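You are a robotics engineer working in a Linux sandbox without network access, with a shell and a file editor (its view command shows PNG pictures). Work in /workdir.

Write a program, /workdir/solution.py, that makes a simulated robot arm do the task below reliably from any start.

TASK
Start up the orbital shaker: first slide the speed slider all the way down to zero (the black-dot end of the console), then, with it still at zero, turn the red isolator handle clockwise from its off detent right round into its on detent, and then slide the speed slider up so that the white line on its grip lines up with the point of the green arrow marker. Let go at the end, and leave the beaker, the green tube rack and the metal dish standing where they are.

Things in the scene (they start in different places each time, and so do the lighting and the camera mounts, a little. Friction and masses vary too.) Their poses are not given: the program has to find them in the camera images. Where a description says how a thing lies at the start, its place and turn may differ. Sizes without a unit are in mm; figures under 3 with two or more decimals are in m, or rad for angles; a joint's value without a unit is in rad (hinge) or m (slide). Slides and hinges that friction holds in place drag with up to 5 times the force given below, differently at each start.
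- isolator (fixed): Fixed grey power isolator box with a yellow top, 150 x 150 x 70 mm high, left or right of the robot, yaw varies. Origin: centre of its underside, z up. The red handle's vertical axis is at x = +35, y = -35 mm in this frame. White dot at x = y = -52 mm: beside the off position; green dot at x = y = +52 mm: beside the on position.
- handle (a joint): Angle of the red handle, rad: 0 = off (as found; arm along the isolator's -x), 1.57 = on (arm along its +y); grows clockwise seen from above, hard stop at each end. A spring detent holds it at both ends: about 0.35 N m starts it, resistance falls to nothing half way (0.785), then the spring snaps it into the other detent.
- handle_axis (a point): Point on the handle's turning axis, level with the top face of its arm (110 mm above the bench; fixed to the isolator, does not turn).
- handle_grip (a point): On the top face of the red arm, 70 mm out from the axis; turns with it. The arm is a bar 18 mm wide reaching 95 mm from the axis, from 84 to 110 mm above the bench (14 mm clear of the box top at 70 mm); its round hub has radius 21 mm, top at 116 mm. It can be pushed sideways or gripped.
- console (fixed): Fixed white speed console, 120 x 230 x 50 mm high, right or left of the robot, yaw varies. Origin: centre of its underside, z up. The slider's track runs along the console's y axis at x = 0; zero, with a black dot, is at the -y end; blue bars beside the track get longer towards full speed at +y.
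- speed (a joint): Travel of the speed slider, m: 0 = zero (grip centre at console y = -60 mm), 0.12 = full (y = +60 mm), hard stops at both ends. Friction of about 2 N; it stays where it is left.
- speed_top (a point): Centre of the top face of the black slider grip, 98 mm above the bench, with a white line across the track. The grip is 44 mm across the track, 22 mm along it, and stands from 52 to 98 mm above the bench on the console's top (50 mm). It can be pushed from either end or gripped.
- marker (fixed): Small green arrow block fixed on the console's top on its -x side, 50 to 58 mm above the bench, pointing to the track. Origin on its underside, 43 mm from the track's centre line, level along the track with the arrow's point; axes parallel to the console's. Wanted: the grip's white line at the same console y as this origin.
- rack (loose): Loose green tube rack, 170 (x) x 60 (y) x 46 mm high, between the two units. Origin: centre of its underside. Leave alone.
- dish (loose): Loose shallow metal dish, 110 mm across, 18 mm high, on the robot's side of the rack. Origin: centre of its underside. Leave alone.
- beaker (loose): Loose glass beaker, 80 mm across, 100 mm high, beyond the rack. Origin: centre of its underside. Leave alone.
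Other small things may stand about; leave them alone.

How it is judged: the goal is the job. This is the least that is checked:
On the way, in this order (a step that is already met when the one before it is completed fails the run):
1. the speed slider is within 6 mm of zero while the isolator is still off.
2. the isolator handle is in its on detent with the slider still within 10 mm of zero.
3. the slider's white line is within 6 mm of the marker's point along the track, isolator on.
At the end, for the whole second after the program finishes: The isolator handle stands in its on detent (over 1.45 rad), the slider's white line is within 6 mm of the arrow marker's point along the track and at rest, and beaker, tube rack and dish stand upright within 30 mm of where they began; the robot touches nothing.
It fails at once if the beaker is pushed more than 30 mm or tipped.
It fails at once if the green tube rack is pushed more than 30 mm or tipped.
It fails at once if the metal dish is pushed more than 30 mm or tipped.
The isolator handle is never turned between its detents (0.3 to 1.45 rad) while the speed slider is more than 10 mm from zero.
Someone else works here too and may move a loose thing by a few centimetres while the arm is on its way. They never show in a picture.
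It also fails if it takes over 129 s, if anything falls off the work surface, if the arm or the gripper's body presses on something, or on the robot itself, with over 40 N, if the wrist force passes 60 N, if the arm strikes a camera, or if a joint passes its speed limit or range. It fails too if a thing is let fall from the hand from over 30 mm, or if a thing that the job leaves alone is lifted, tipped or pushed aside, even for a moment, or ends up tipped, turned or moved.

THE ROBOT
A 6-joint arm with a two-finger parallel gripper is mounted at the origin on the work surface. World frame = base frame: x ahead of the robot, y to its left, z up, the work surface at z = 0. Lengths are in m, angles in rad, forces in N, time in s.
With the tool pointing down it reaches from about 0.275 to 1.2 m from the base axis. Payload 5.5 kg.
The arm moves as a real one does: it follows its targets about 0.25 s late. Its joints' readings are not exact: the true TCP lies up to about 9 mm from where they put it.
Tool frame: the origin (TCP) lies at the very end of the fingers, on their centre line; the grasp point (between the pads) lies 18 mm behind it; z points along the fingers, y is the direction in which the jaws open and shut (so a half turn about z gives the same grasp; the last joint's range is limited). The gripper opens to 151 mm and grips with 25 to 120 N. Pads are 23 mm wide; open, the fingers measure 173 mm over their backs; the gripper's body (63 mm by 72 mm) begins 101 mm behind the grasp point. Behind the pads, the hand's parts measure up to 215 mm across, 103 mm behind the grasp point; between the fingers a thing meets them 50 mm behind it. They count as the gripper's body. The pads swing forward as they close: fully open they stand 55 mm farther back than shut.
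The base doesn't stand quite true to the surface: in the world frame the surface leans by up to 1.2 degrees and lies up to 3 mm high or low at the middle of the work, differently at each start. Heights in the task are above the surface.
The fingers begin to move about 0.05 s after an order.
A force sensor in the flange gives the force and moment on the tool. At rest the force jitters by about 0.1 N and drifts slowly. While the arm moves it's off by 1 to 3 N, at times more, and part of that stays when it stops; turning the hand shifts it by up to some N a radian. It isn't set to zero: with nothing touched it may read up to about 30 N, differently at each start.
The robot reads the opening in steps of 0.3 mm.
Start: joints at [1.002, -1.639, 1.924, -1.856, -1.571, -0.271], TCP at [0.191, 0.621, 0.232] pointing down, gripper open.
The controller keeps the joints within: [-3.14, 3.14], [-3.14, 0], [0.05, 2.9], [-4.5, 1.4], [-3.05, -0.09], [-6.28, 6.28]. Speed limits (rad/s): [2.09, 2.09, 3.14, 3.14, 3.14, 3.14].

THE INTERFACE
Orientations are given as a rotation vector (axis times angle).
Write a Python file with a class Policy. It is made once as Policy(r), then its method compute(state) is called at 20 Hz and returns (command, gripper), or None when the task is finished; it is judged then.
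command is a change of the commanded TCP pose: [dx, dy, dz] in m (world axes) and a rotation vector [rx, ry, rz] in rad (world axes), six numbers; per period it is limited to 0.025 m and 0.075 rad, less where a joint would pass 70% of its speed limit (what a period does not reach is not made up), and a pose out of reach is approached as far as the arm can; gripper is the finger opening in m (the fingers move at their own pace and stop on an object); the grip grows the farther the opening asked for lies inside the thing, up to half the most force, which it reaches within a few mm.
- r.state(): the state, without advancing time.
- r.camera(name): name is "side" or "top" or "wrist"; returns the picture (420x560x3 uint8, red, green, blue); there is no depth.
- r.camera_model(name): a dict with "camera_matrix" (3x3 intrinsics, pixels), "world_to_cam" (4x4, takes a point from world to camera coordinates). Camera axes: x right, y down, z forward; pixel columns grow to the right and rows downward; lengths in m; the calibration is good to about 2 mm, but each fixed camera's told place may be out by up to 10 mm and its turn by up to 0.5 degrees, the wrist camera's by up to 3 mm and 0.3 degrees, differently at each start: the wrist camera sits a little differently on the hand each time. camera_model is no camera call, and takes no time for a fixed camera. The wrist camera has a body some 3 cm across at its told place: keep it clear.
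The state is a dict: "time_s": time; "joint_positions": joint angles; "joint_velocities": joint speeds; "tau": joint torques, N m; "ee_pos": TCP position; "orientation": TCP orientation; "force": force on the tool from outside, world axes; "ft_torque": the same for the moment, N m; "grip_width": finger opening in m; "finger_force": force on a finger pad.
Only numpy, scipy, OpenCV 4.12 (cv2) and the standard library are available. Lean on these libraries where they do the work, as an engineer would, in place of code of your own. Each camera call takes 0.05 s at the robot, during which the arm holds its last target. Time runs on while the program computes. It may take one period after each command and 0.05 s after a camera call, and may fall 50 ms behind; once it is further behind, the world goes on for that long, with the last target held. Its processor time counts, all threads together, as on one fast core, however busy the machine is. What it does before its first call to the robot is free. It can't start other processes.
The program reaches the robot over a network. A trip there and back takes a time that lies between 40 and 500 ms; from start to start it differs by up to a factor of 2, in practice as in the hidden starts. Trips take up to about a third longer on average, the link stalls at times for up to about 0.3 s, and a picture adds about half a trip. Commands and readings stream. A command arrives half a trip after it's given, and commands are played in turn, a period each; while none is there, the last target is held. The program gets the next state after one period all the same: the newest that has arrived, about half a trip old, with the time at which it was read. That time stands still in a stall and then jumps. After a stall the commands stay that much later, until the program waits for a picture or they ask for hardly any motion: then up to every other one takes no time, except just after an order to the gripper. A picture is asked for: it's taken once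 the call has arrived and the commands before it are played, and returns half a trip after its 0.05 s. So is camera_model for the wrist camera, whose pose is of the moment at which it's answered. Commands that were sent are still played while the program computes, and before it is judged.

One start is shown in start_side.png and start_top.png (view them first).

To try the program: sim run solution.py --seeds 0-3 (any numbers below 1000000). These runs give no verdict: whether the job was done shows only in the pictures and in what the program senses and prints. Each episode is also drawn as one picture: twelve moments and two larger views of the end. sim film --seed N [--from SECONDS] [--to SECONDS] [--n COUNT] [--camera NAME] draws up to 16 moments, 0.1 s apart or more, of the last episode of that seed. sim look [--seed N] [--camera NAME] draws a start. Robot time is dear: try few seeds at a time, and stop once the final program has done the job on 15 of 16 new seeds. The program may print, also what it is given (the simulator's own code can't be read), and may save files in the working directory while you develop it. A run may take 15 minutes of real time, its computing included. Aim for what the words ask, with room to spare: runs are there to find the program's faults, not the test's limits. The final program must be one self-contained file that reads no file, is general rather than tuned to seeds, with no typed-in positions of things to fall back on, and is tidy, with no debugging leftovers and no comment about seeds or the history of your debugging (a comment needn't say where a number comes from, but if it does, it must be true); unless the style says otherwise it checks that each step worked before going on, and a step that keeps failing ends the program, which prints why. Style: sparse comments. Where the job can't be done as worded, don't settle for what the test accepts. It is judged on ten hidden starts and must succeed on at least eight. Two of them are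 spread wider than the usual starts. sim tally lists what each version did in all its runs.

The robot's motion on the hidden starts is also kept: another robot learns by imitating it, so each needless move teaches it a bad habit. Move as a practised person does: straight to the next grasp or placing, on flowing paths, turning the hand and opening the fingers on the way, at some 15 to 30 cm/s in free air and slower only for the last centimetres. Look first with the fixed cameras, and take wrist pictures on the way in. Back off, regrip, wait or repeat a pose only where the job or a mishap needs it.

View /workdir/start_side.png

View /workdir/start_top.png

```bash
cd /workdir; ls -la; sim --help; sim run --help; sim look --help; sim film --help; nproc; python3 -c "import sys,scipy,cv2;print(sys.version,scipy.__version__,cv2.__version__)"
```

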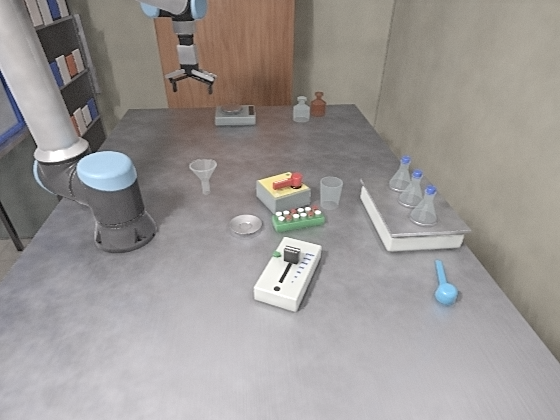

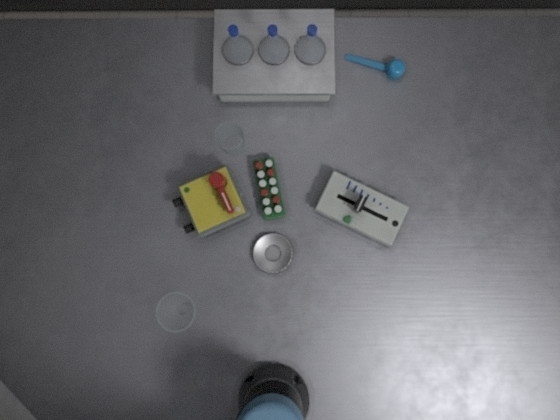

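```text
total 596
drwxr-xr-x  3 agent agent   4096 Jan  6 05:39 .
drwxr-xr-x 23 root  root    4096 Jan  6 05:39 ..
drwxr-xr-x  2 agent agent   4096 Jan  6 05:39 pics
-rw-r--r--  1 agent agent 307055 Jan  1  1970 start_side.png
-rw-r--r--  1 agent agent 288099 Jan  1  1970 start_top.png
usage: sim [-h] {run,look,film,tally} ...

positional arguments:
  {run,look,film,tally}

options:
  -h, --help            show this help message and exit
usage: sim run [-h] [--seeds SEEDS] [--film] program

positional arguments:
  program

options:
  -h, --help     show this help message and exit
  --seeds SEEDS
  --film
usage: sim look [-h] [--seed SEED] [--camera CAMERA]

options:
  -h, --help       show this help message and exit
  --seed SEED
  --camera CAMERA
usage: sim film [-h] [--seed SEED] [--from START] [--to STOP] [--n N]
                [--camera CAMERA]

options:
  -h, --help       show this help message and exit
  --seed SEED
  --from START
  --to STOP
  --n N
  --camera CAMERA
4
3.13.15 (main, Aug  5 2026, 12:25:43) [GCC 15.3.0] 1.16.1 4.12.0
```

```bash
cd /workdir; for s in 0 1 2 3 4 5; do sim look --seed $s --camera top; done; sim look --seed 0 --camera wrist; sim look --seed 0 --camera side; ls pics; sim tally
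```

```text
picture: /workdir/pics/look_1.png
picture: /workdir/pics/look_2.png
picture: /workdir/pics/look_3.png
picture: /workdir/pics/look_4.png
picture: /workdir/pics/look_5.png
picture: /workdir/pics/look_6.png
picture: /workdir/pics/look_7.png
picture: /workdir/pics/look_8.png
look_1.png
look_2.png
look_3.png
look_4.png
look_5.png
look_6.png
look_7.png
look_8.png
no runs yet
```

```bash
cd /workdir; python3 -c "
import cv2,numpy as np
I=[cv2.imread(f'pics/look_{i}.png') for i in range(1,9)]
print([i.shape for i in I])
cv2.imwrite('m.png',np.vstack([np.hstack(I[0:3]),np.hstack(I[3:6]),np.hstack(I[6:8]+[I[0]*0])]))"
```

View /workdir/m.png

```text
[(420, 560, 3), (420, 560, 3), (420, 560, 3), (420, 560, 3), (420, 560, 3), (420, 560, 3), (420, 560, 3), (420, 560, 3)]
```

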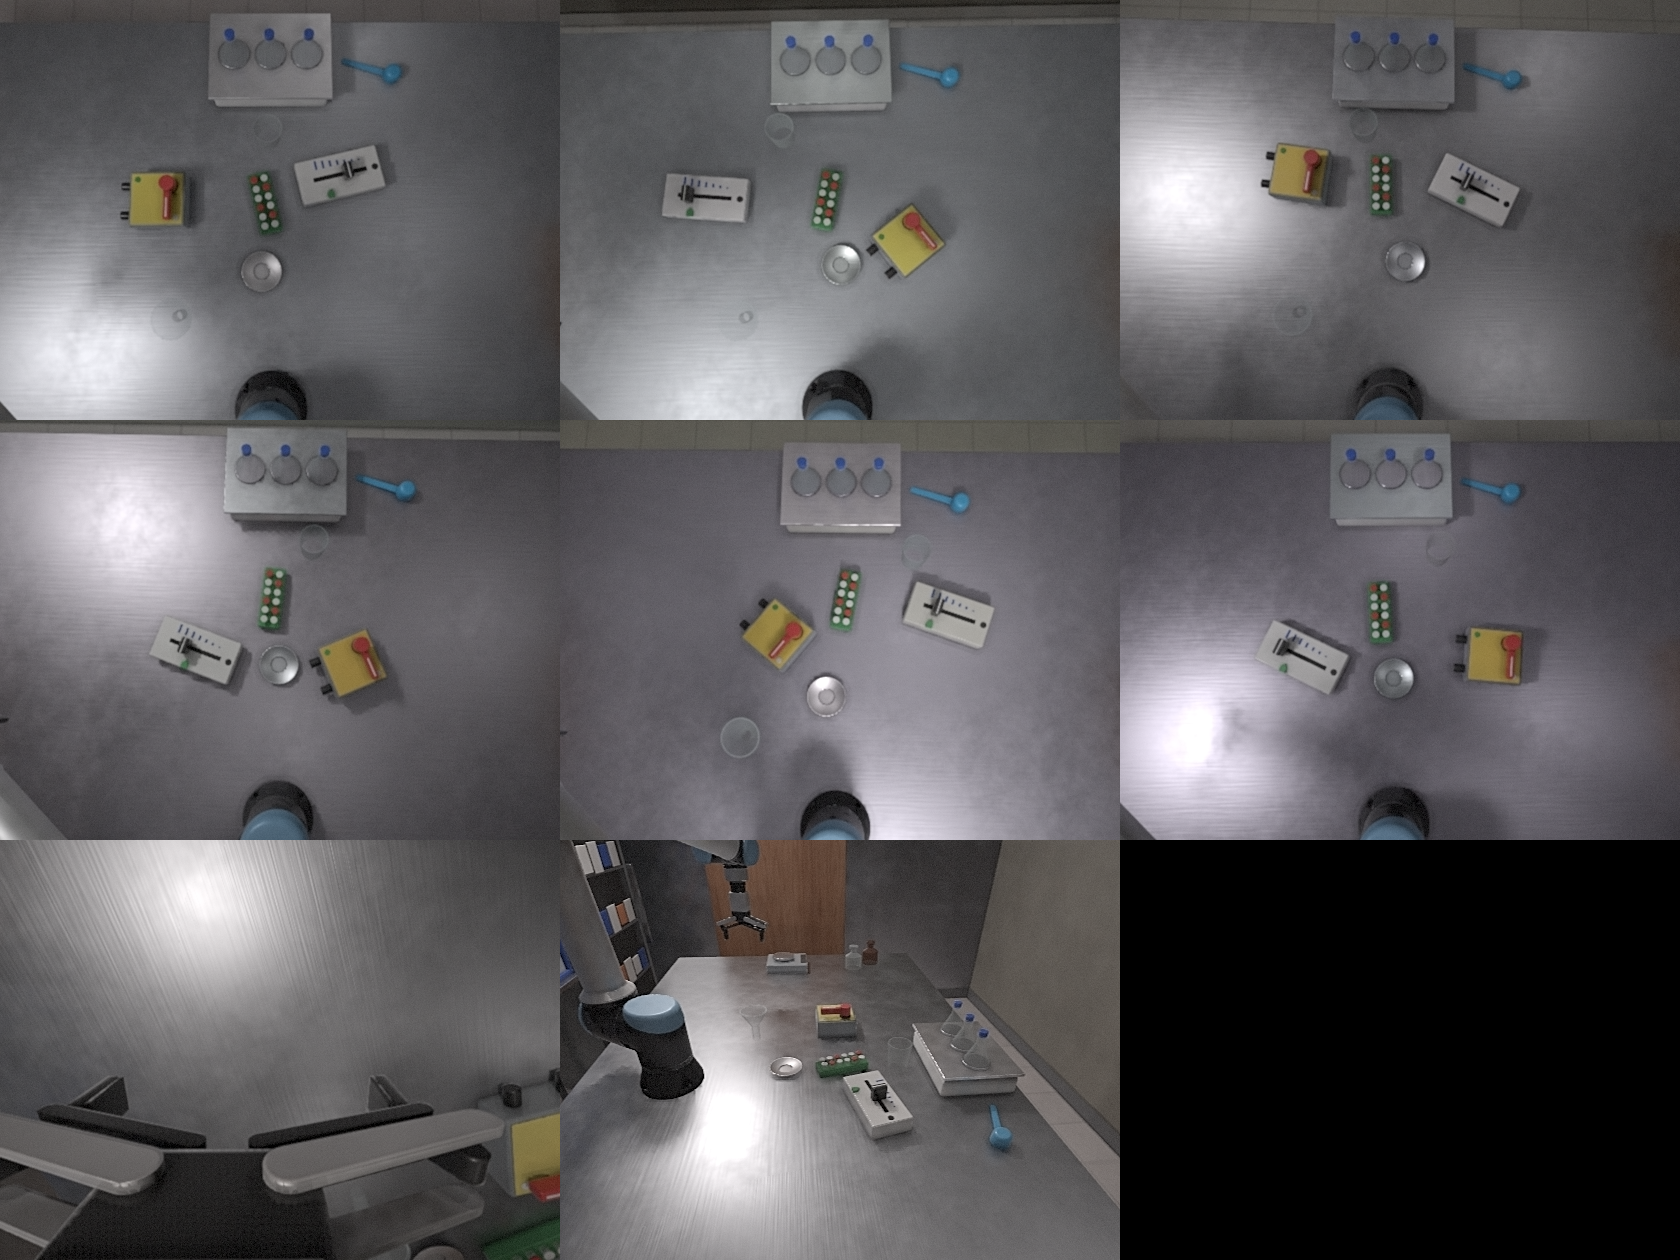

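```bash
cd /workdir; mkdir -p dev data; cat > dev/probe0.py <<'E'
import numpy as np, cv2, pickle, time
np.set_printoptions(precision=4,suppress=True,linewidth=160)
class Policy:
    def __init__(s,r):
        s.r=r; s.n=0
        print(r.state())
        for c in ('top','side','wrist'):
            m=r.camera_model(c); print(c,m, r.state()['time_s'])
            print('pos',np.linalg.inv(np.array(m['world_to_cam'])))
            im=r.camera(c); print(r.state()['time_s'])
    def compute(s,st):
        s.n+=1
        print(s.n,round(st['time_s'],3),np.array(st['ee_pos']),st['grip_width'],st['finger_force'],np.array(st['force']))
        if s.n==50:
            cv2.imwrite('/workdir/data/closed.png',s.r.camera('wrist')[...,::-1])
            return None
        return np.array([0.01 if s.n<11 else 0,0,0,0,0,0]),0.0
E
sim run dev/probe0.py --seeds 0
```

```text
seed 0: ran (7.05 s)
  peaks (forces smoothed over 0.04 s; joint_speed as a share of its limit): {'wrist_N': 1.35, 'joint_speed': 0.11}
  printed:
    {'time_s': 0.0, 'joint_positions': array([ 1.002 , -1.6387,  1.9242, -1.8563, -1.5708, -0.271 ]), 'joint_velocities': array([ 0.0003, -0.0003, -0.0006, -0.0006, -0.0001, -0.0001]), 'tau': array([  0.0418, -41.7682, -46.8646,  -4.4674,  -0.03  ,   0.0026]), 'ee_pos': array([0.1907, 0.6214, 0.232 ]), 'orientation': array([ 2.5264,  1.8673, -0.    ]), 'force': array([ 3.2133,  5.811 , -9.7101]), 'ft_torque': array([ 0.1515, -0.1907, -0.0631]), 'finger_force': 0.0, 'grip_width': 0.150894}
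    top {'camera_matrix': array([[436.7969,   0.    , 283.9009],
           [  0.    , 436.7969, 208.0159],
           [  0.    ,   0.    ,   1.    ]]), 'world_to_cam': array([[-0.0102, -0.9999, -0.0095, -0.0304],
           [-0.9908,  0.0114, -0.1345,  0.5359],
           [ 0.1346,  0.008 , -0.9909,  1.1644],
           [ 0.    ,  0.    ,  0.    ,  1.    ]])} 0.0
    pos [[-0.0102 -0.9908  0.1346  0.374 ]
     [-0.9999  0.0114  0.008  -0.0458]
     [-0.0095 -0.1345 -0.9909  1.2255]
     [ 0.      0.      0.      1.    ]]
    0.4917
    side {'camera_matrix': array([[362.9911,   0.    , 278.0876],
           [  0.    , 362.9911, 214.6219],
           [  0.    ,   0.    ,   1.    ]]), 'world_to_cam': array([[ 0.9947, -0.1031,  0.0029, -0.5271],
           [-0.0527, -0.5329, -0.8445,  0.087 ],
           [ 0.0886,  0.8399, -0.5355,  1.1707],
           [ 0.    ,  0.    ,  0.    ,  1.    ]])} 0.4917
    pos [[ 0.9947 -0.0527  0.0886  0.4252]
     [-0.1031 -0.5329  0.8399 -0.9912]
     [ 0.0029 -0.8445 -0.5355  0.7019]
     [ 0.      0.      0.      1.    ]]
    1.2333
    wrist {'camera_matrix': array([[292.896 ,   0.    , 283.6713],
           [  0.    , 292.896 , 207.2778],
           [  0.    ,   0.    ,   1.    ]]), 'world_to_cam': array([[ 0.9558, -0.294 ,  0.0002, -0.0229],
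           [-0.2803, -0.911 ,  0.3023,  0.5585],
           [-0.0887, -0.289 , -0.9532,  0.6545],
           [ 0.    ,  0.    ,  0.    ,  1.    ]])} 1.6833
    pos [[ 0.9558 -0.2803 -0.0887  0.2365]
     [-0.294  -0.911  -0.289   0.6912]
     [ 0.0002  0.3023 -0.9532  0.455 ]
     [ 0.      0.      0.      1.    ]]
    2.375
    1 2.375 [0.1907 0.6214 0.232 ] 0.150894 0.0 [ 3.2888  5.7294 -9.8058]
    2 2.425 [0.1907 0.6214 0.232 ] 0.150894 0.0 [ 3.1997  5.9662 -9.8114]
    3 2.467 [0.1907 0.6214 0.232 ] 0.150894 0.0 [ 3.4812  6.0056 -9.8149]
    4 2.492 [0.1907 0.6214 0.232 ] 0.150894 0.0 [ 3.341   5.6276 -9.9789]
    5 2.542 [0.1907 0.6214 0.232 ] 0.150894 0.0 [ 3.1826  5.8018 -9.9502]
    6 2.592 [0.1907 0.6214 0.232 ] 0.150894 0.0 [ 3.3559  5.9519 -9.9871]
    7 2.617 [0.1907 0.6214 0.232 ] 0.150894 0.0 [ 3.3883  5.9079 -9.9263]
    8 2.667 [0.1907 0.6214 0.232 ] 0.150894 0.0 [ 3.2548  5.8582 -9.8205]
    9 2.717 [0.1907 0.6214 0.232 ] 0.150894 0.0 [ 3.3127  6.187  -9.7958]
    10 2.767 [0.1907 0.6214 0.232 ] 0.150894 0.0 [ 3.4744  6.1622 -9.896 ]
    11 2.858 [0.1908 0.6214 0.232 ] 0.14937899999999998 0.0 [ 2.8121  6.0624 -9.4764]
    12 2.908 [0.1916 0.6214 0.232 ] 0.144531 0.0 [ 2.1401  5.358  -9.8757]
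    13 2.925 [0.1923 0.6214 0.232 ] 0.142713 0.0 [  2.5079   5.8001 -10.2067]
    14 2.958 [0.1943 0.6214 0.2321] 0.138774 0.0 [ 1.3297  6.1313 -9.4002]
    15 3.008 [0.1989 0.6215 0.2321] 0.131805 0.0 [ 0.3975  4.8575 -9.7625]
    16 3.058 [0.205  0.6216 0.2321] 0.12423 0.0 [ 2.8     6.0031 -9.2316]
    17 3.183 [0.2241 0.6217 0.2321] 0.101505 0.0 [  2.0629   5.2669 -10.4721]
    18 3.233 [0.2328 0.6218 0.2321] 0.09120299999999999 0.0 [  2.9879   5.232  -10.7047]
    19 3.233 [0.2328 0.6218 0.2321] 0.09120299999999999 0.0 [  2.9879   5.232  -10.7047]
    20 3.258 [0.2373 0.6218 0.2321] 0.086355 0.0 [  3.1676   6.4605 -10.0242]
    21 3.308 [0.2465 0.6218 0.2321] 0.077871 0.0 [  3.5015   4.9002 -10.6676]
    22 3.358 [0.256  0.6219 0.2321] 0.06969 0.0 [  2.414    4.7003 -10.5989]
    23 3.408 [0.2651 0.6219 0.2321] 0.061812 0.0 [ 2.8278  5.6061 -9.7989]
    24 3.458 [0.2725 0.6219 0.2321] 0.053933999999999996 0.0 [ 4.0256  6.616  -9.432 ]
    25 3.508 [0.2781 0.6217 0.232 ] 0.045753 0.0 [  4.5052   6.4665 -10.9476]
    26 3.6 [0.2845 0.6216 0.232 ] 0.031209 0.0 [  2.8348   5.942  -10.9221]
    27 3.65 [0.2865 0.6215 0.232 ] 0.023028 0.0 [  2.8788   5.9788 -10.4285]
    28 3.733 [0.2886 0.6215 0.232 ] 0.009696 0.0 [  3.0475   6.1175 -10.3855]
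    29 3.783 [0.2893 0.6214 0.232 ] 0.001818 0.0 [ 2.8321  5.4668 -9.9647]
    30 3.833 [0.2898 0.6214 0.232 ] 0.0 0.0 [ 2.8     5.5303 -9.7808]
    31 3.883 [0.2901 0.6214 0.232 ] 0.0 0.0 [ 2.8555  5.6504 -9.9361]
    32 3.933 [0.2903 0.6214 0.232 ] 0.0 0.0 [  2.3782   5.9992 -10.4922]
    33 3.983 [0.2905 0.6214 0.232 ] 0.0 0.0 [ 2.5635  5.9458 -9.764 ]
    34 4.008 [0.2905 0.6214 0.232 ] 0.0 0.0 [ 2.6714  6.3236 -9.9234]
    35 4.008 [0.2905 0.6214 0.232 ] 0.0 0.0 [ 2.6714  6.3236 -9.9234]
    36 4.058 [0.2906 0.6214 0.232 ] 0.0 0.0 [ 2.5363  6.2053 -9.6669]
    37 4.108 [0.2906 0.6214 0.232 ] -0.0 0.0 [ 2.5431  6.3218 -9.8094]
    38 4.158 [0.2907 0.6214 0.232 ] 0.0 0.0 [ 2.5017  5.6569 -9.7785]
    39 4.25 [0.2907 0.6214 0.232 ] -0.0 0.0 [ 2.6384  6.2799 -9.7724]
    40 4.3 [0.2907 0.6214 0.232 ] 0.0 0.0 [ 2.5962  6.197  -9.7577]
    41 4.375 [0.2907 0.6214 0.232 ] -0.0 0.0 [ 2.7639  6.1456 -9.8245]
    42 4.425 [0.2907 0.6214 0.232 ] 0.0 0.0 [ 2.592   6.2337 -9.8163]
    43 4.467 [0.2907 0.6214 0.232 ] 0.0 0.0 [  2.4213   6.1788 -10.2293]
    44 4.492 [0.2907 0.6214 0.232 ] 0.0 0.0 [  2.3862   6.2817 -10.2275]
    45 4.542 [0.2907 0.6214 0.232 ] 0.0 0.0 [ 2.3695  6.1134 -9.8655]
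    46 4.592 [0.2907 0.6214 0.232 ] 0.0 0.0 [  2.8129   6.2984 -10.0381]
    47 4.675 [0.2907 0.6214 0.232 ] -0.0 0.0 [  2.522    6.3512 -10.2221]
    48 4.725 [0.2907 0.6214 0.232 ] 0.0 0.0 [  2.8284   6.2337 -10.0852]
    49 4.775 [0.2907 0.6214 0.232 ] 0.0 0.0 [ 2.449   6.0066 -9.8649]
    50 4.775 [0.2907 0.6214 0.232 ] 0.0 0.0 [ 2.449   6.0066 -9.8649]
seed 0 drawn, picture: /workdir/pics/film_1_0.png
1 run
```

```bash
cd /workdir; python3 -c "
import cv2,numpy as np
I=[cv2.imread(f'pics/look_{i}.png') for i in (1,4)]
a=cv2.resize(I[0][130:250,110:400],None,fx=5,fy=5,interpolation=cv2.INTER_CUBIC)
b=cv2.resize(I[1][180:300,130:420],None,fx=5,fy=5,interpolation=cv2.INTER_CUBIC)
cv2.imwrite('m.png',np.vstack([a,b]))"
```

View /workdir/m.png

View /workdir/data/closed.png

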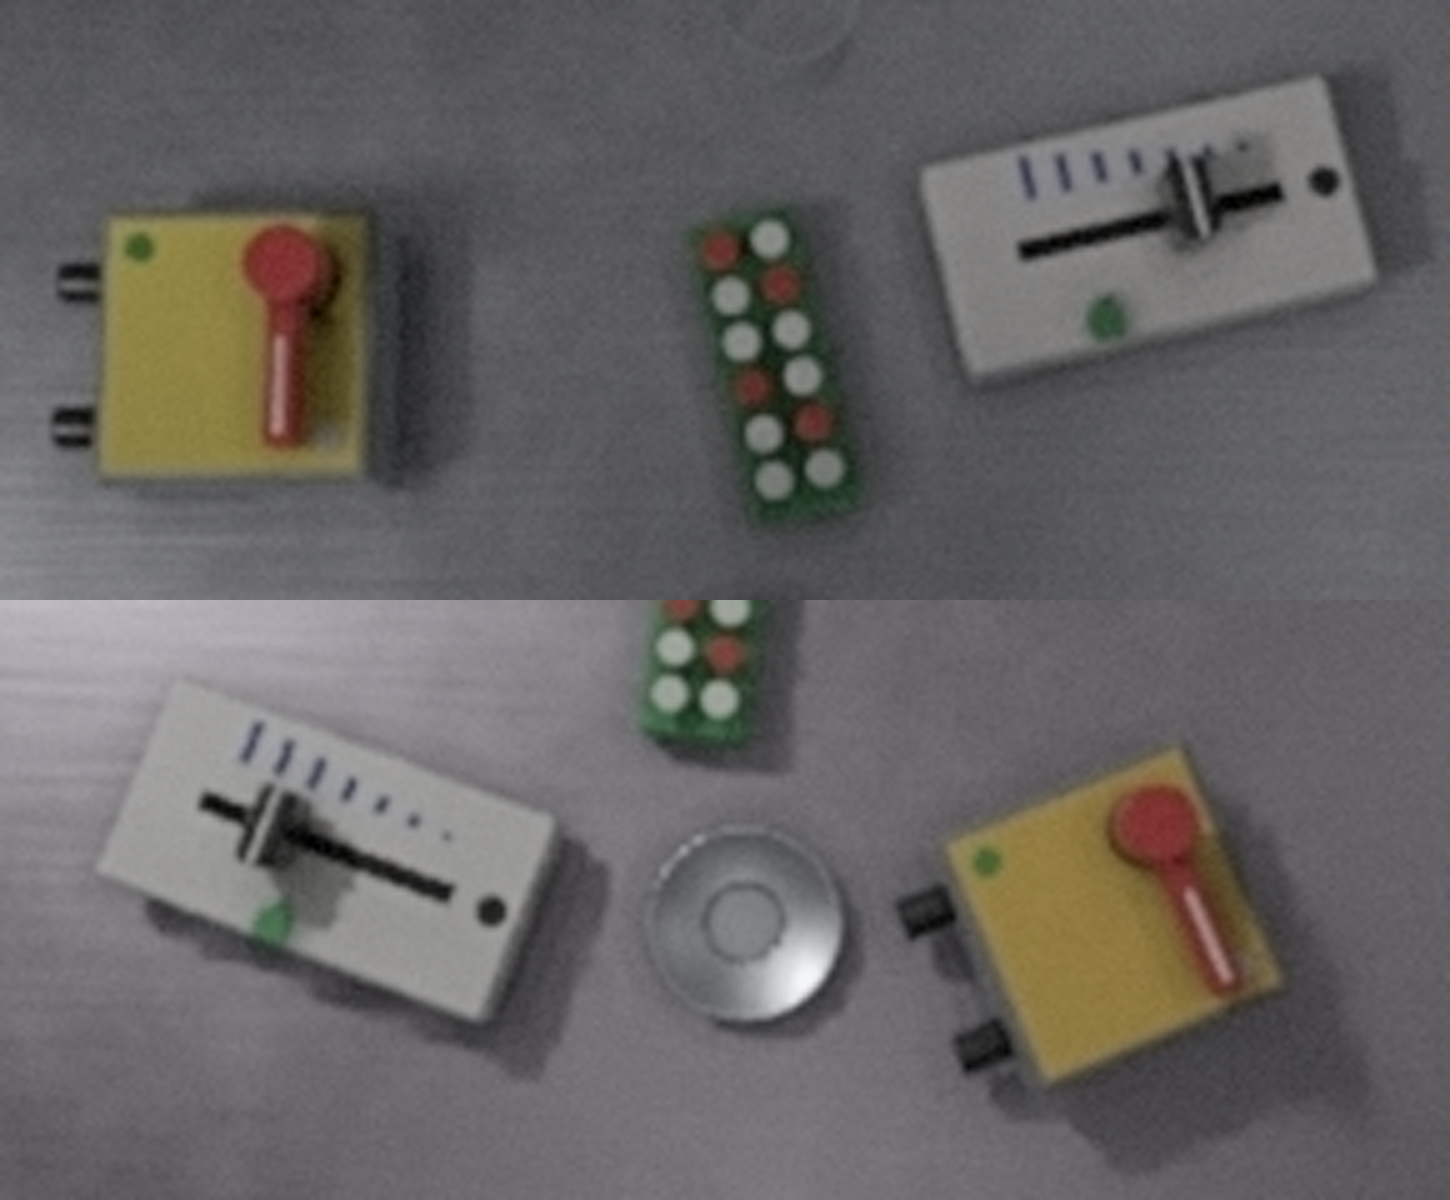

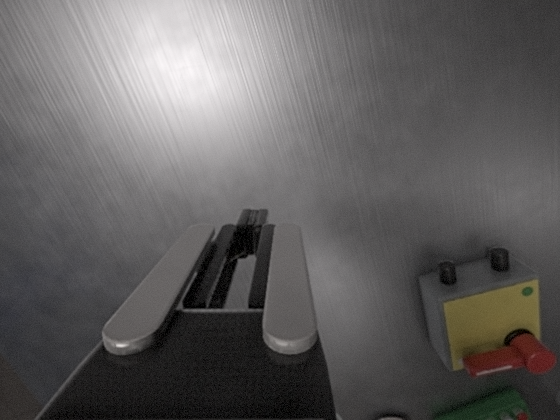

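```bash
cd /workdir; mkdir -p data/top; for s in $(seq 0 39); do f=$(sim look --seed $s --camera top | awk '{print $2}'); cp $f data/top/$s.png; done
python3 -c "
import cv2,numpy as np
I=[cv2.imread(f'data/top/{i}.png')[70:330,80:480] for i in range(10,40)]
cv2.imwrite('m.png',np.vstack([np.hstack(I[i:i+5]) for i in range(0,30,5)]))"
```

View /workdir/m.png

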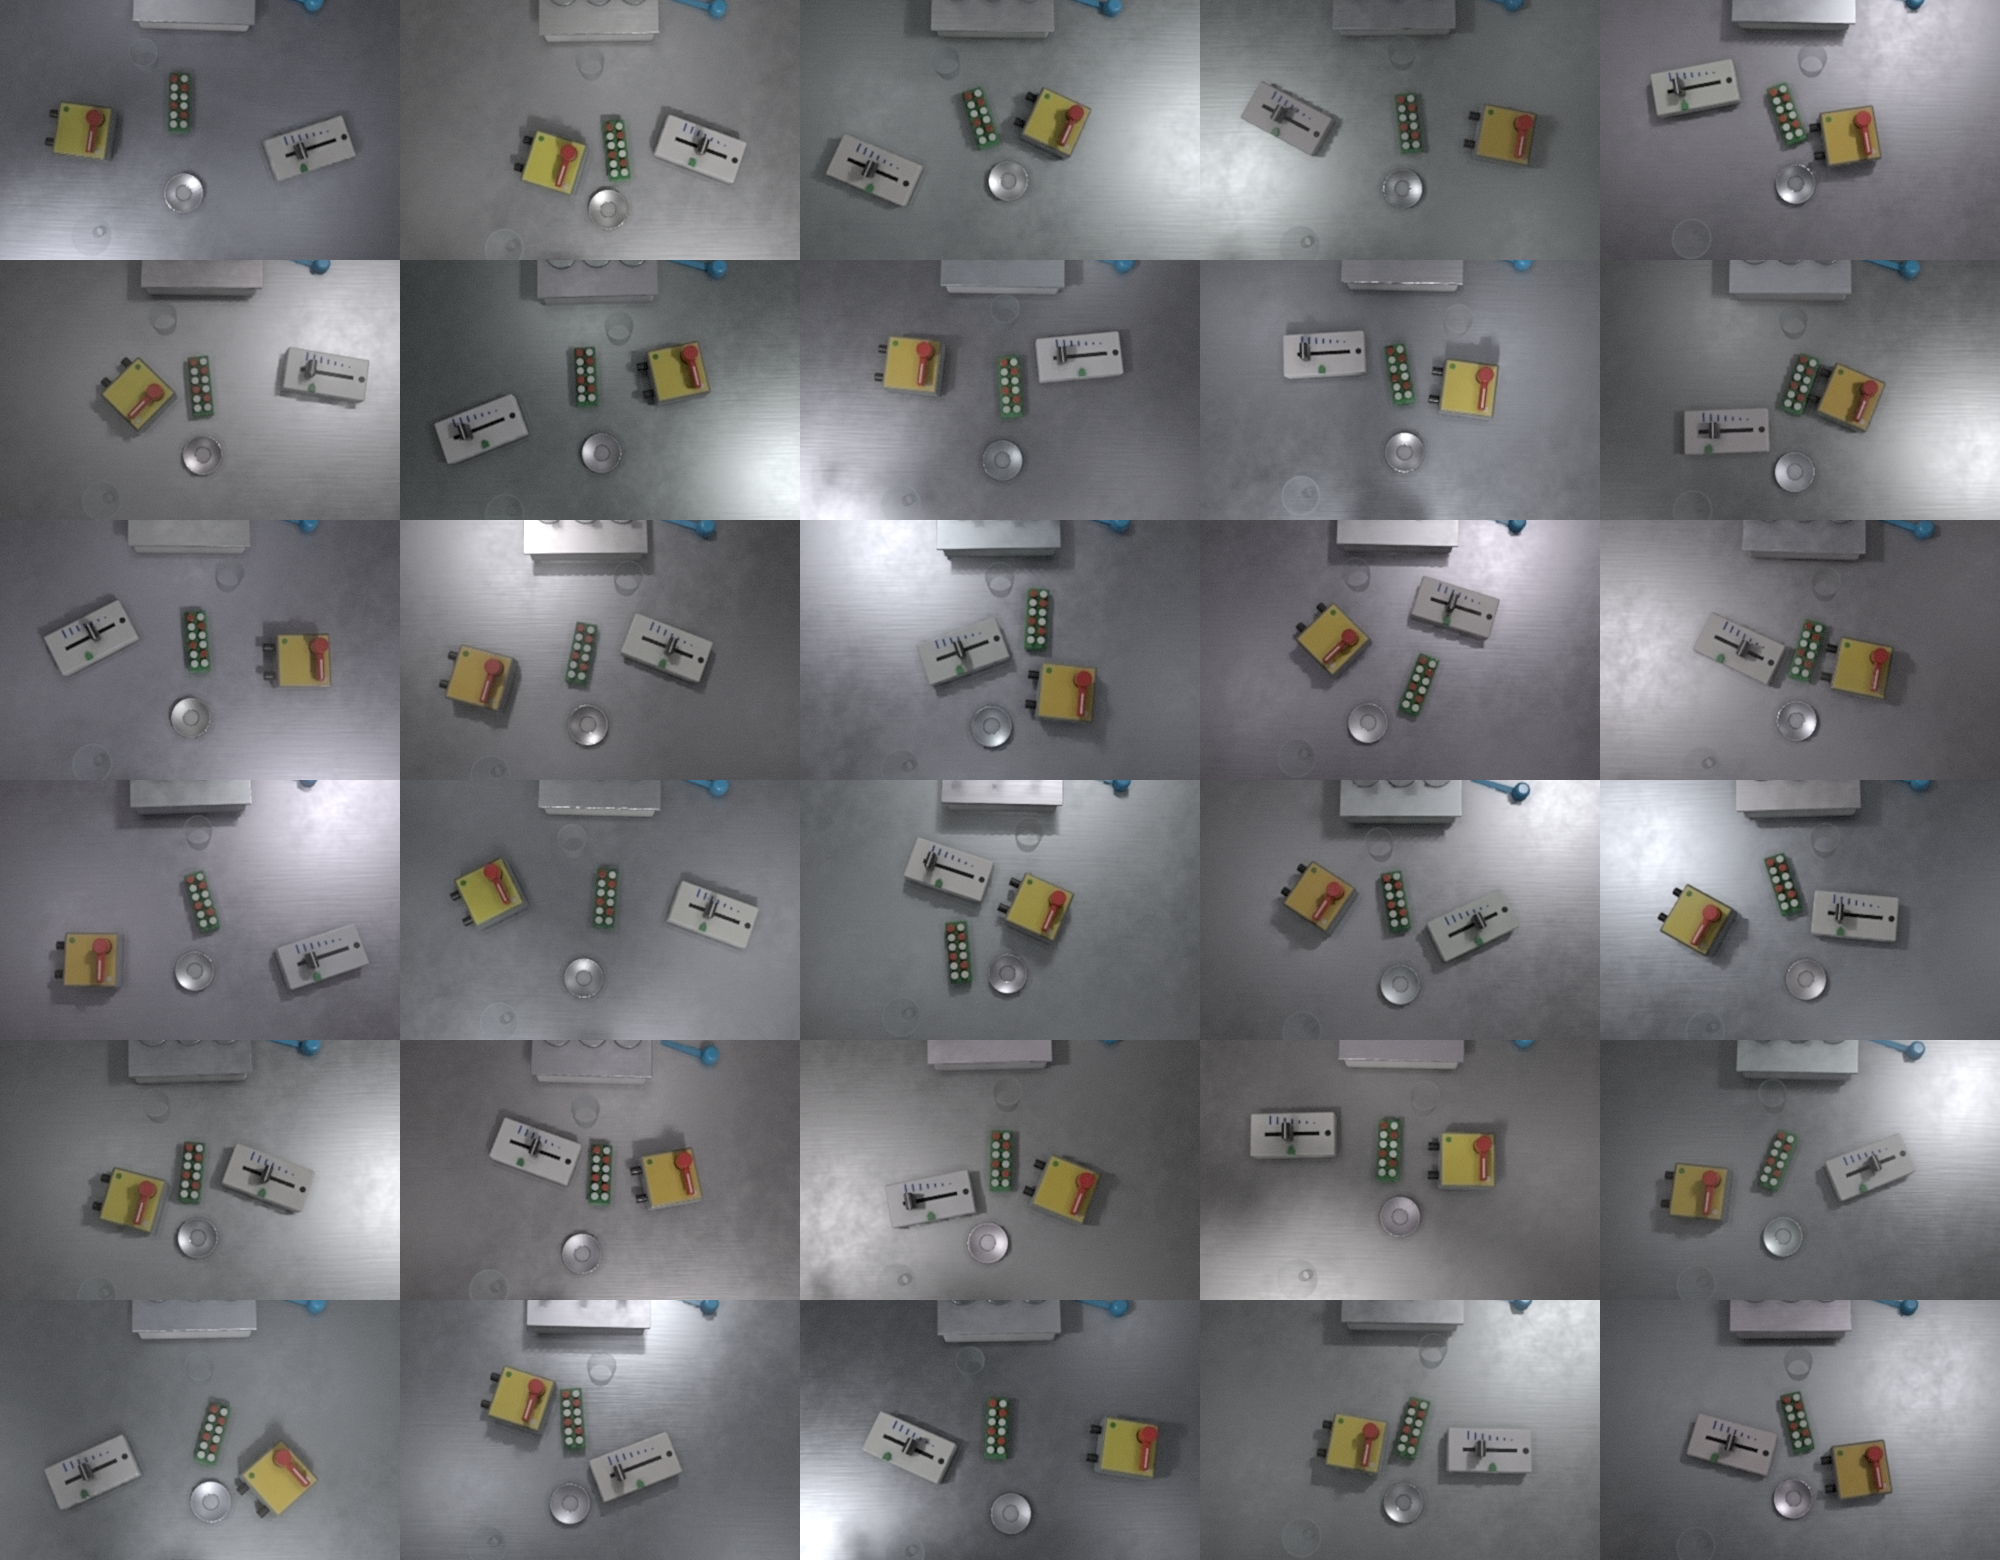

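```bash
cd /workdir; cat > dev/probe1.py <<'E'
import numpy as np, cv2, pickle
from scipy.spatial.transform import Rotation as Rot
np.set_printoptions(precision=4,suppress=True,linewidth=160)
def ray(m,uv,z):
    T=np.linalg.inv(m['world_to_cam']); d=T[:3,:3]@np.linalg.solve(m['camera_matrix'],[*uv,1]); return T[:3,3]+d*(z-T[2,3])/d[2]
class Policy:
    def __init__(s,r):
        s.r=r; s.g=s.run(); s.w=0.151; s.log=[]; s.shots=[]
    def compute(s,st):
        s.st=st
        c=next(s.g,None)
        if c is None:
            pickle.dump((s.shots,s.log),open('/workdir/data/p1.pkl','wb')); return None
        s.log.append((st,c,s.w)); return c,s.w
    def go(s,p,yaw,T,hold=14):
        n=int(T*20); u=np.linspace(0,1,n+1); u=u*u*(3-2*u); d=np.r_[p-s.p,0,0,yaw-s.yaw]
        for k in np.diff(u): yield d*k
        s.p=np.array(p); s.yaw=yaw
        for i in range(hold): yield np.zeros(6)
    def shot(s,name):
        im=s.r.camera('wrist'); m=s.r.camera_model('wrist'); st=s.r.state()
        T=np.eye(4); T[:3,:3]=Rot.from_rotvec(st['orientation']).as_matrix(); T[:3,3]=st['ee_pos']
        print(name,st['ee_pos'],s.p,st['grip_width'],st['force']); print(np.linalg.inv(m['world_to_cam']@T)[:3])
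        s.shots.append((name,im,m,st)); cv2.imwrite(f'/workdir/data/p1_{name}.png',im[...,::-1])
    def run(s):
        m=s.r.camera_model('top'); s.p=s.st['ee_pos'].copy(); R=Rot.from_rotvec(s.st['orientation']).as_matrix(); s.yaw=np.arctan2(R[1,0],R[0,0])
        s.shot('start')
        dot=ray(m,(374.7,166.3),.05); e=ray(m,(314,180),.05); g=ray(m,(348.5,169),.098)
        hub=ray(m,(166.5,183),.116); tip=ray(m,(166.3,219),.11)
        ey=(e-dot)/np.linalg.norm(e-dot); cy=np.arctan2(ey[1],ey[0])+np.pi/2; ex=np.array([ey[1],-ey[0],0])
        print(dot,e,g,hub,tip,cy)
        s.w=0.05
        yield from s.go(np.r_[g[:2]-0.03*ex[:2],0.2],cy,4); s.shot('c200')
        yield from s.go(np.r_[g[:2]-0.02*ex[:2],0.15],cy,1); s.shot('c150')
        yield from s.go(np.r_[g[:2],0.125],cy,1); s.shot('c125')
        yield from s.go(np.r_[g[:2]-0.07*ex[:2]+0.03*ey[:2],0.135],cy,1); s.shot('cside')
        s.w=0.022
        yield from s.go(np.r_[g[:2],0.2],cy,1); s.shot('c22')
        s.w=0.05
        a=(tip-hub)[:2]; a/=np.linalg.norm(a); hy=np.arctan2(a[1],a[0])%(2*np.pi)
        yield from s.go(np.r_[hub[:2]+0.07*a,0.2],hy,3); s.shot('i200')
        yield from s.go(np.r_[hub[:2]+0.07*a,0.145],hy,1); s.shot('i145')
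        yield from s.go(np.r_[hub[:2]+0.07*np.array([a[1],-a[0]]),0.145],hy-np.pi/2,2); s.shot('ion')
E
sim run dev/probe1.py --seeds 0; python3 -c "
import cv2,numpy as np
I=[cv2.imread(f'data/p1_{n}.png') for n in 'start c200 c150 c125 cside c22 i200 i145 ion'.split()]
cv2.imwrite('m.png',np.vstack([np.hstack(I[i:i+3]) for i in range(0,9,3)]))"
```

View /workdir/m.png

```text
seed 0: ran (32.07 s)
  peaks (forces smoothed over 0.04 s; joint_speed as a share of its limit): {'wrist_N': 1.77, 'joint_speed': 0.5}
  printed:
    start [0.1907 0.6214 0.232 ] [0.1907 0.6214 0.232 ] 0.150894 [ 3.2414  5.8197 -9.663 ]
    [[-0.0007 -0.9532 -0.3023  0.0802]
     [ 1.     -0.0007 -0.      0.0233]
     [-0.0002 -0.3023  0.9532 -0.223 ]]
    [ 0.6464 -0.2868  0.05  ] [ 0.6101 -0.1195  0.05  ] [ 0.6289 -0.2078  0.098 ] [0.5936 0.2666 0.116 ] [0.5005 0.2664 0.11  ] 3.35512192602235
    c200 [ 0.5996 -0.2142  0.2   ] [ 0.5996 -0.2142  0.2   ] 0.049995 [ -5.9702  -3.8081 -10.0552]
    [[-0.0007 -0.9532 -0.3023  0.0802]
     [ 1.     -0.0007  0.      0.0233]
     [-0.0002 -0.3023  0.9532 -0.223 ]]
    c150 [ 0.6093 -0.2121  0.15  ] [ 0.6093 -0.2121  0.15  ] 0.049995 [-6.2361 -4.5961 -9.5454]
    [[-0.0007 -0.9532 -0.3024  0.0802]
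     [ 1.     -0.0007 -0.      0.0233]
     [-0.0002 -0.3024  0.9532 -0.223 ]]
    c125 [ 0.6289 -0.2078  0.125 ] [ 0.6289 -0.2078  0.125 ] 0.049995 [-5.7395 -4.3439 -9.3291]
    [[-0.0007 -0.9532 -0.3023  0.0802]
     [ 1.     -0.0007 -0.      0.0233]
     [-0.0002 -0.3023  0.9532 -0.223 ]]
    cside [ 0.5541 -0.1933  0.135 ] [ 0.5541 -0.1934  0.135 ] 0.049995 [-5.3951 -4.4687 -9.8163]
    [[-0.0007 -0.9532 -0.3023  0.0802]
     [ 1.     -0.0007 -0.      0.0233]
     [-0.0002 -0.3023  0.9532 -0.223 ]]
    c22 [ 0.6289 -0.2078  0.2   ] [ 0.6289 -0.2078  0.2   ] 0.022119 [-6.5348 -4.001  -9.9933]
    [[-0.0007 -0.9532 -0.3024  0.0802]
     [ 1.     -0.0007 -0.      0.0233]
     [-0.0002 -0.3024  0.9532 -0.223 ]]
    i200 [0.5236 0.2664 0.2   ] [0.5236 0.2664 0.2   ] 0.049995 [-5.9985 -2.9849 -9.495 ]
    [[-0.0006 -0.9532 -0.3023  0.0802]
     [ 1.     -0.0007 -0.      0.0233]
     [-0.0002 -0.3023  0.9532 -0.223 ]]
    i145 [0.5236 0.2664 0.145 ] [0.5236 0.2664 0.145 ] 0.049995 [-6.6297 -2.6615 -8.7626]
    [[-0.0006 -0.9532 -0.3024  0.0802]
     [ 1.     -0.0007 -0.      0.0233]
     [-0.0002 -0.3024  0.9532 -0.223 ]]
    ion [0.5934 0.3366 0.145 ] [0.5934 0.3366 0.145 ] 0.049995 [ 0.1459  6.0265 -9.8677]
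    [[-0.0007 -0.9532 -0.3023  0.0802]
     [ 1.     -0.0007 -0.      0.0233]
     [-0.0002 -0.3023  0.9532 -0.223 ]]
seed 0 drawn, picture: /workdir/pics/film_2_0.png
1 run
```

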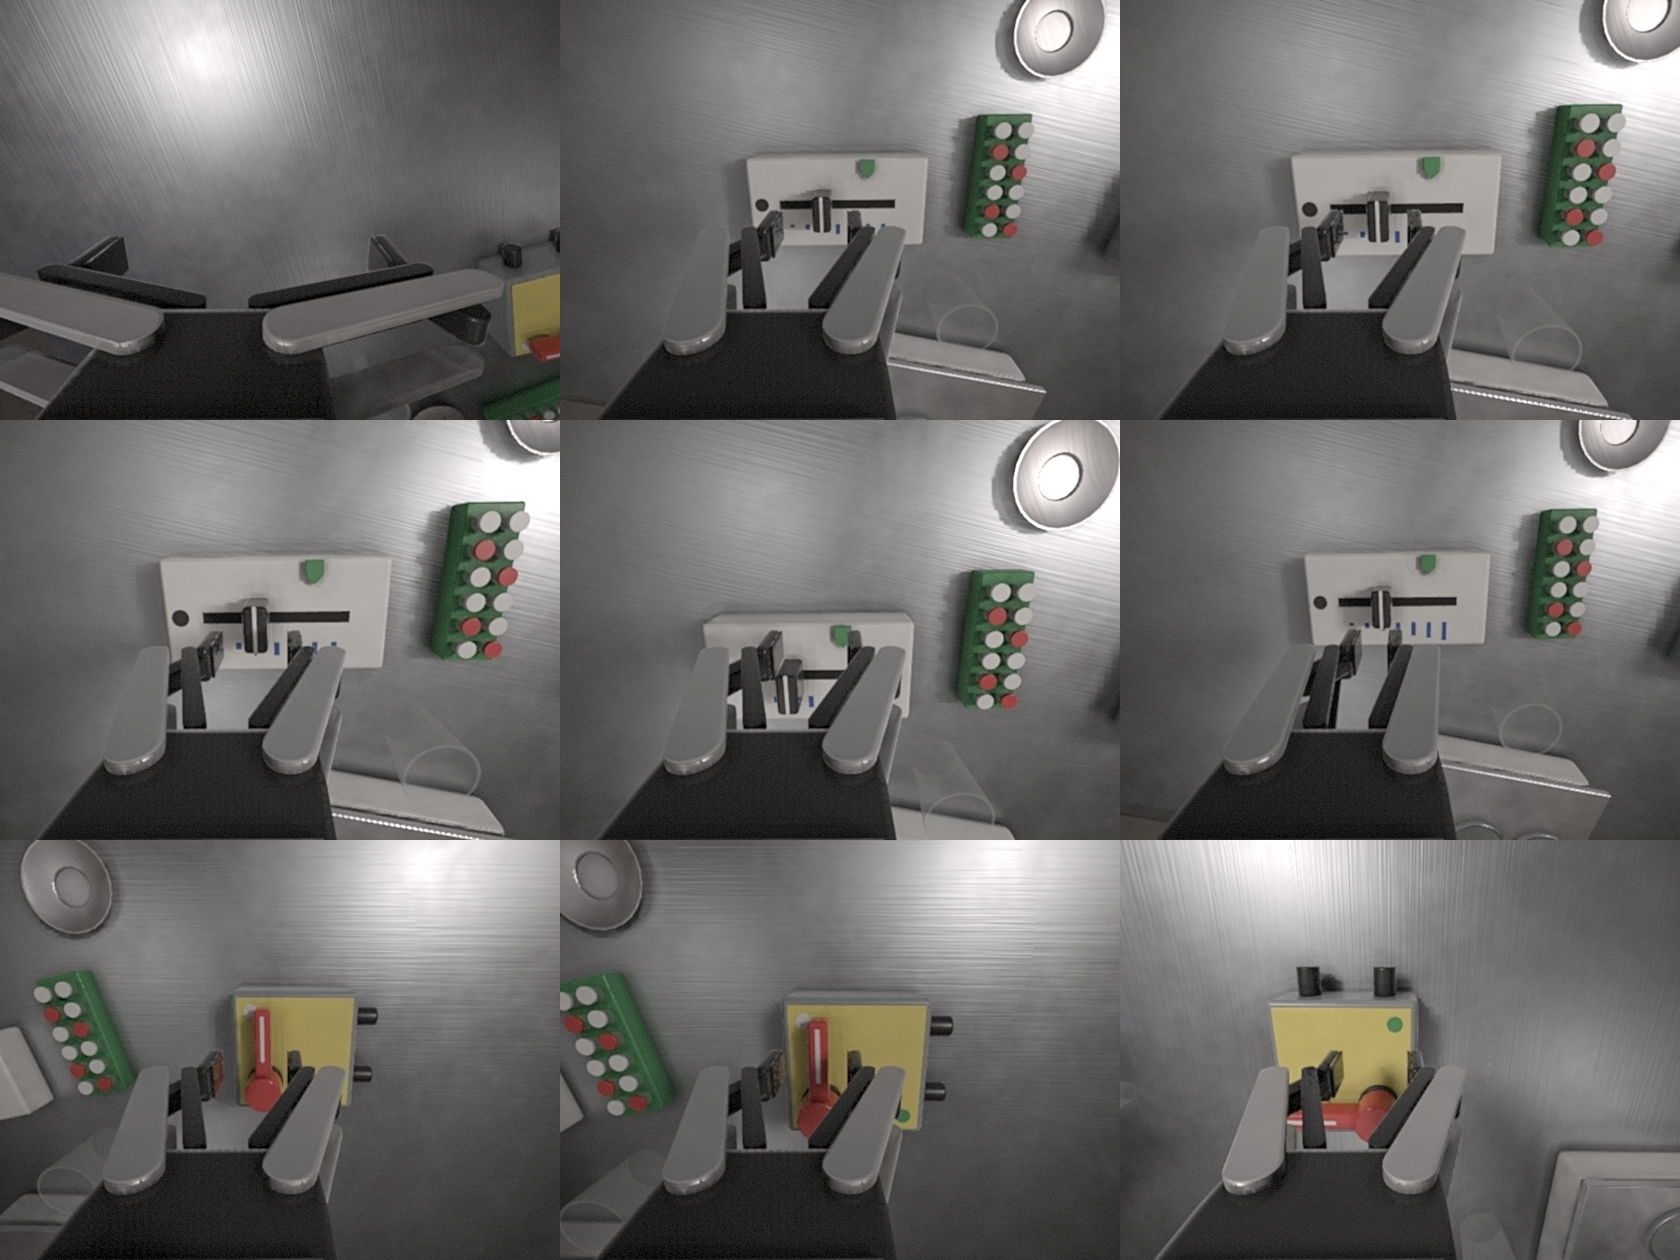

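```bash
cd /workdir; python3 -c "
import cv2,numpy as np
f=lambda n,y,x:cv2.resize(cv2.imread(f'data/p1_{n}.png')[y:y+150,x:x+250],None,fx=4,fy=4,interpolation=cv2.INTER_CUBIC)
cv2.imwrite('m.png',np.vstack([np.hstack([f('c125',120,150),f('c22',120,150)]),np.hstack([f('i145',145,170),f('i200',135,170)])]))"
```

View /workdir/m.png

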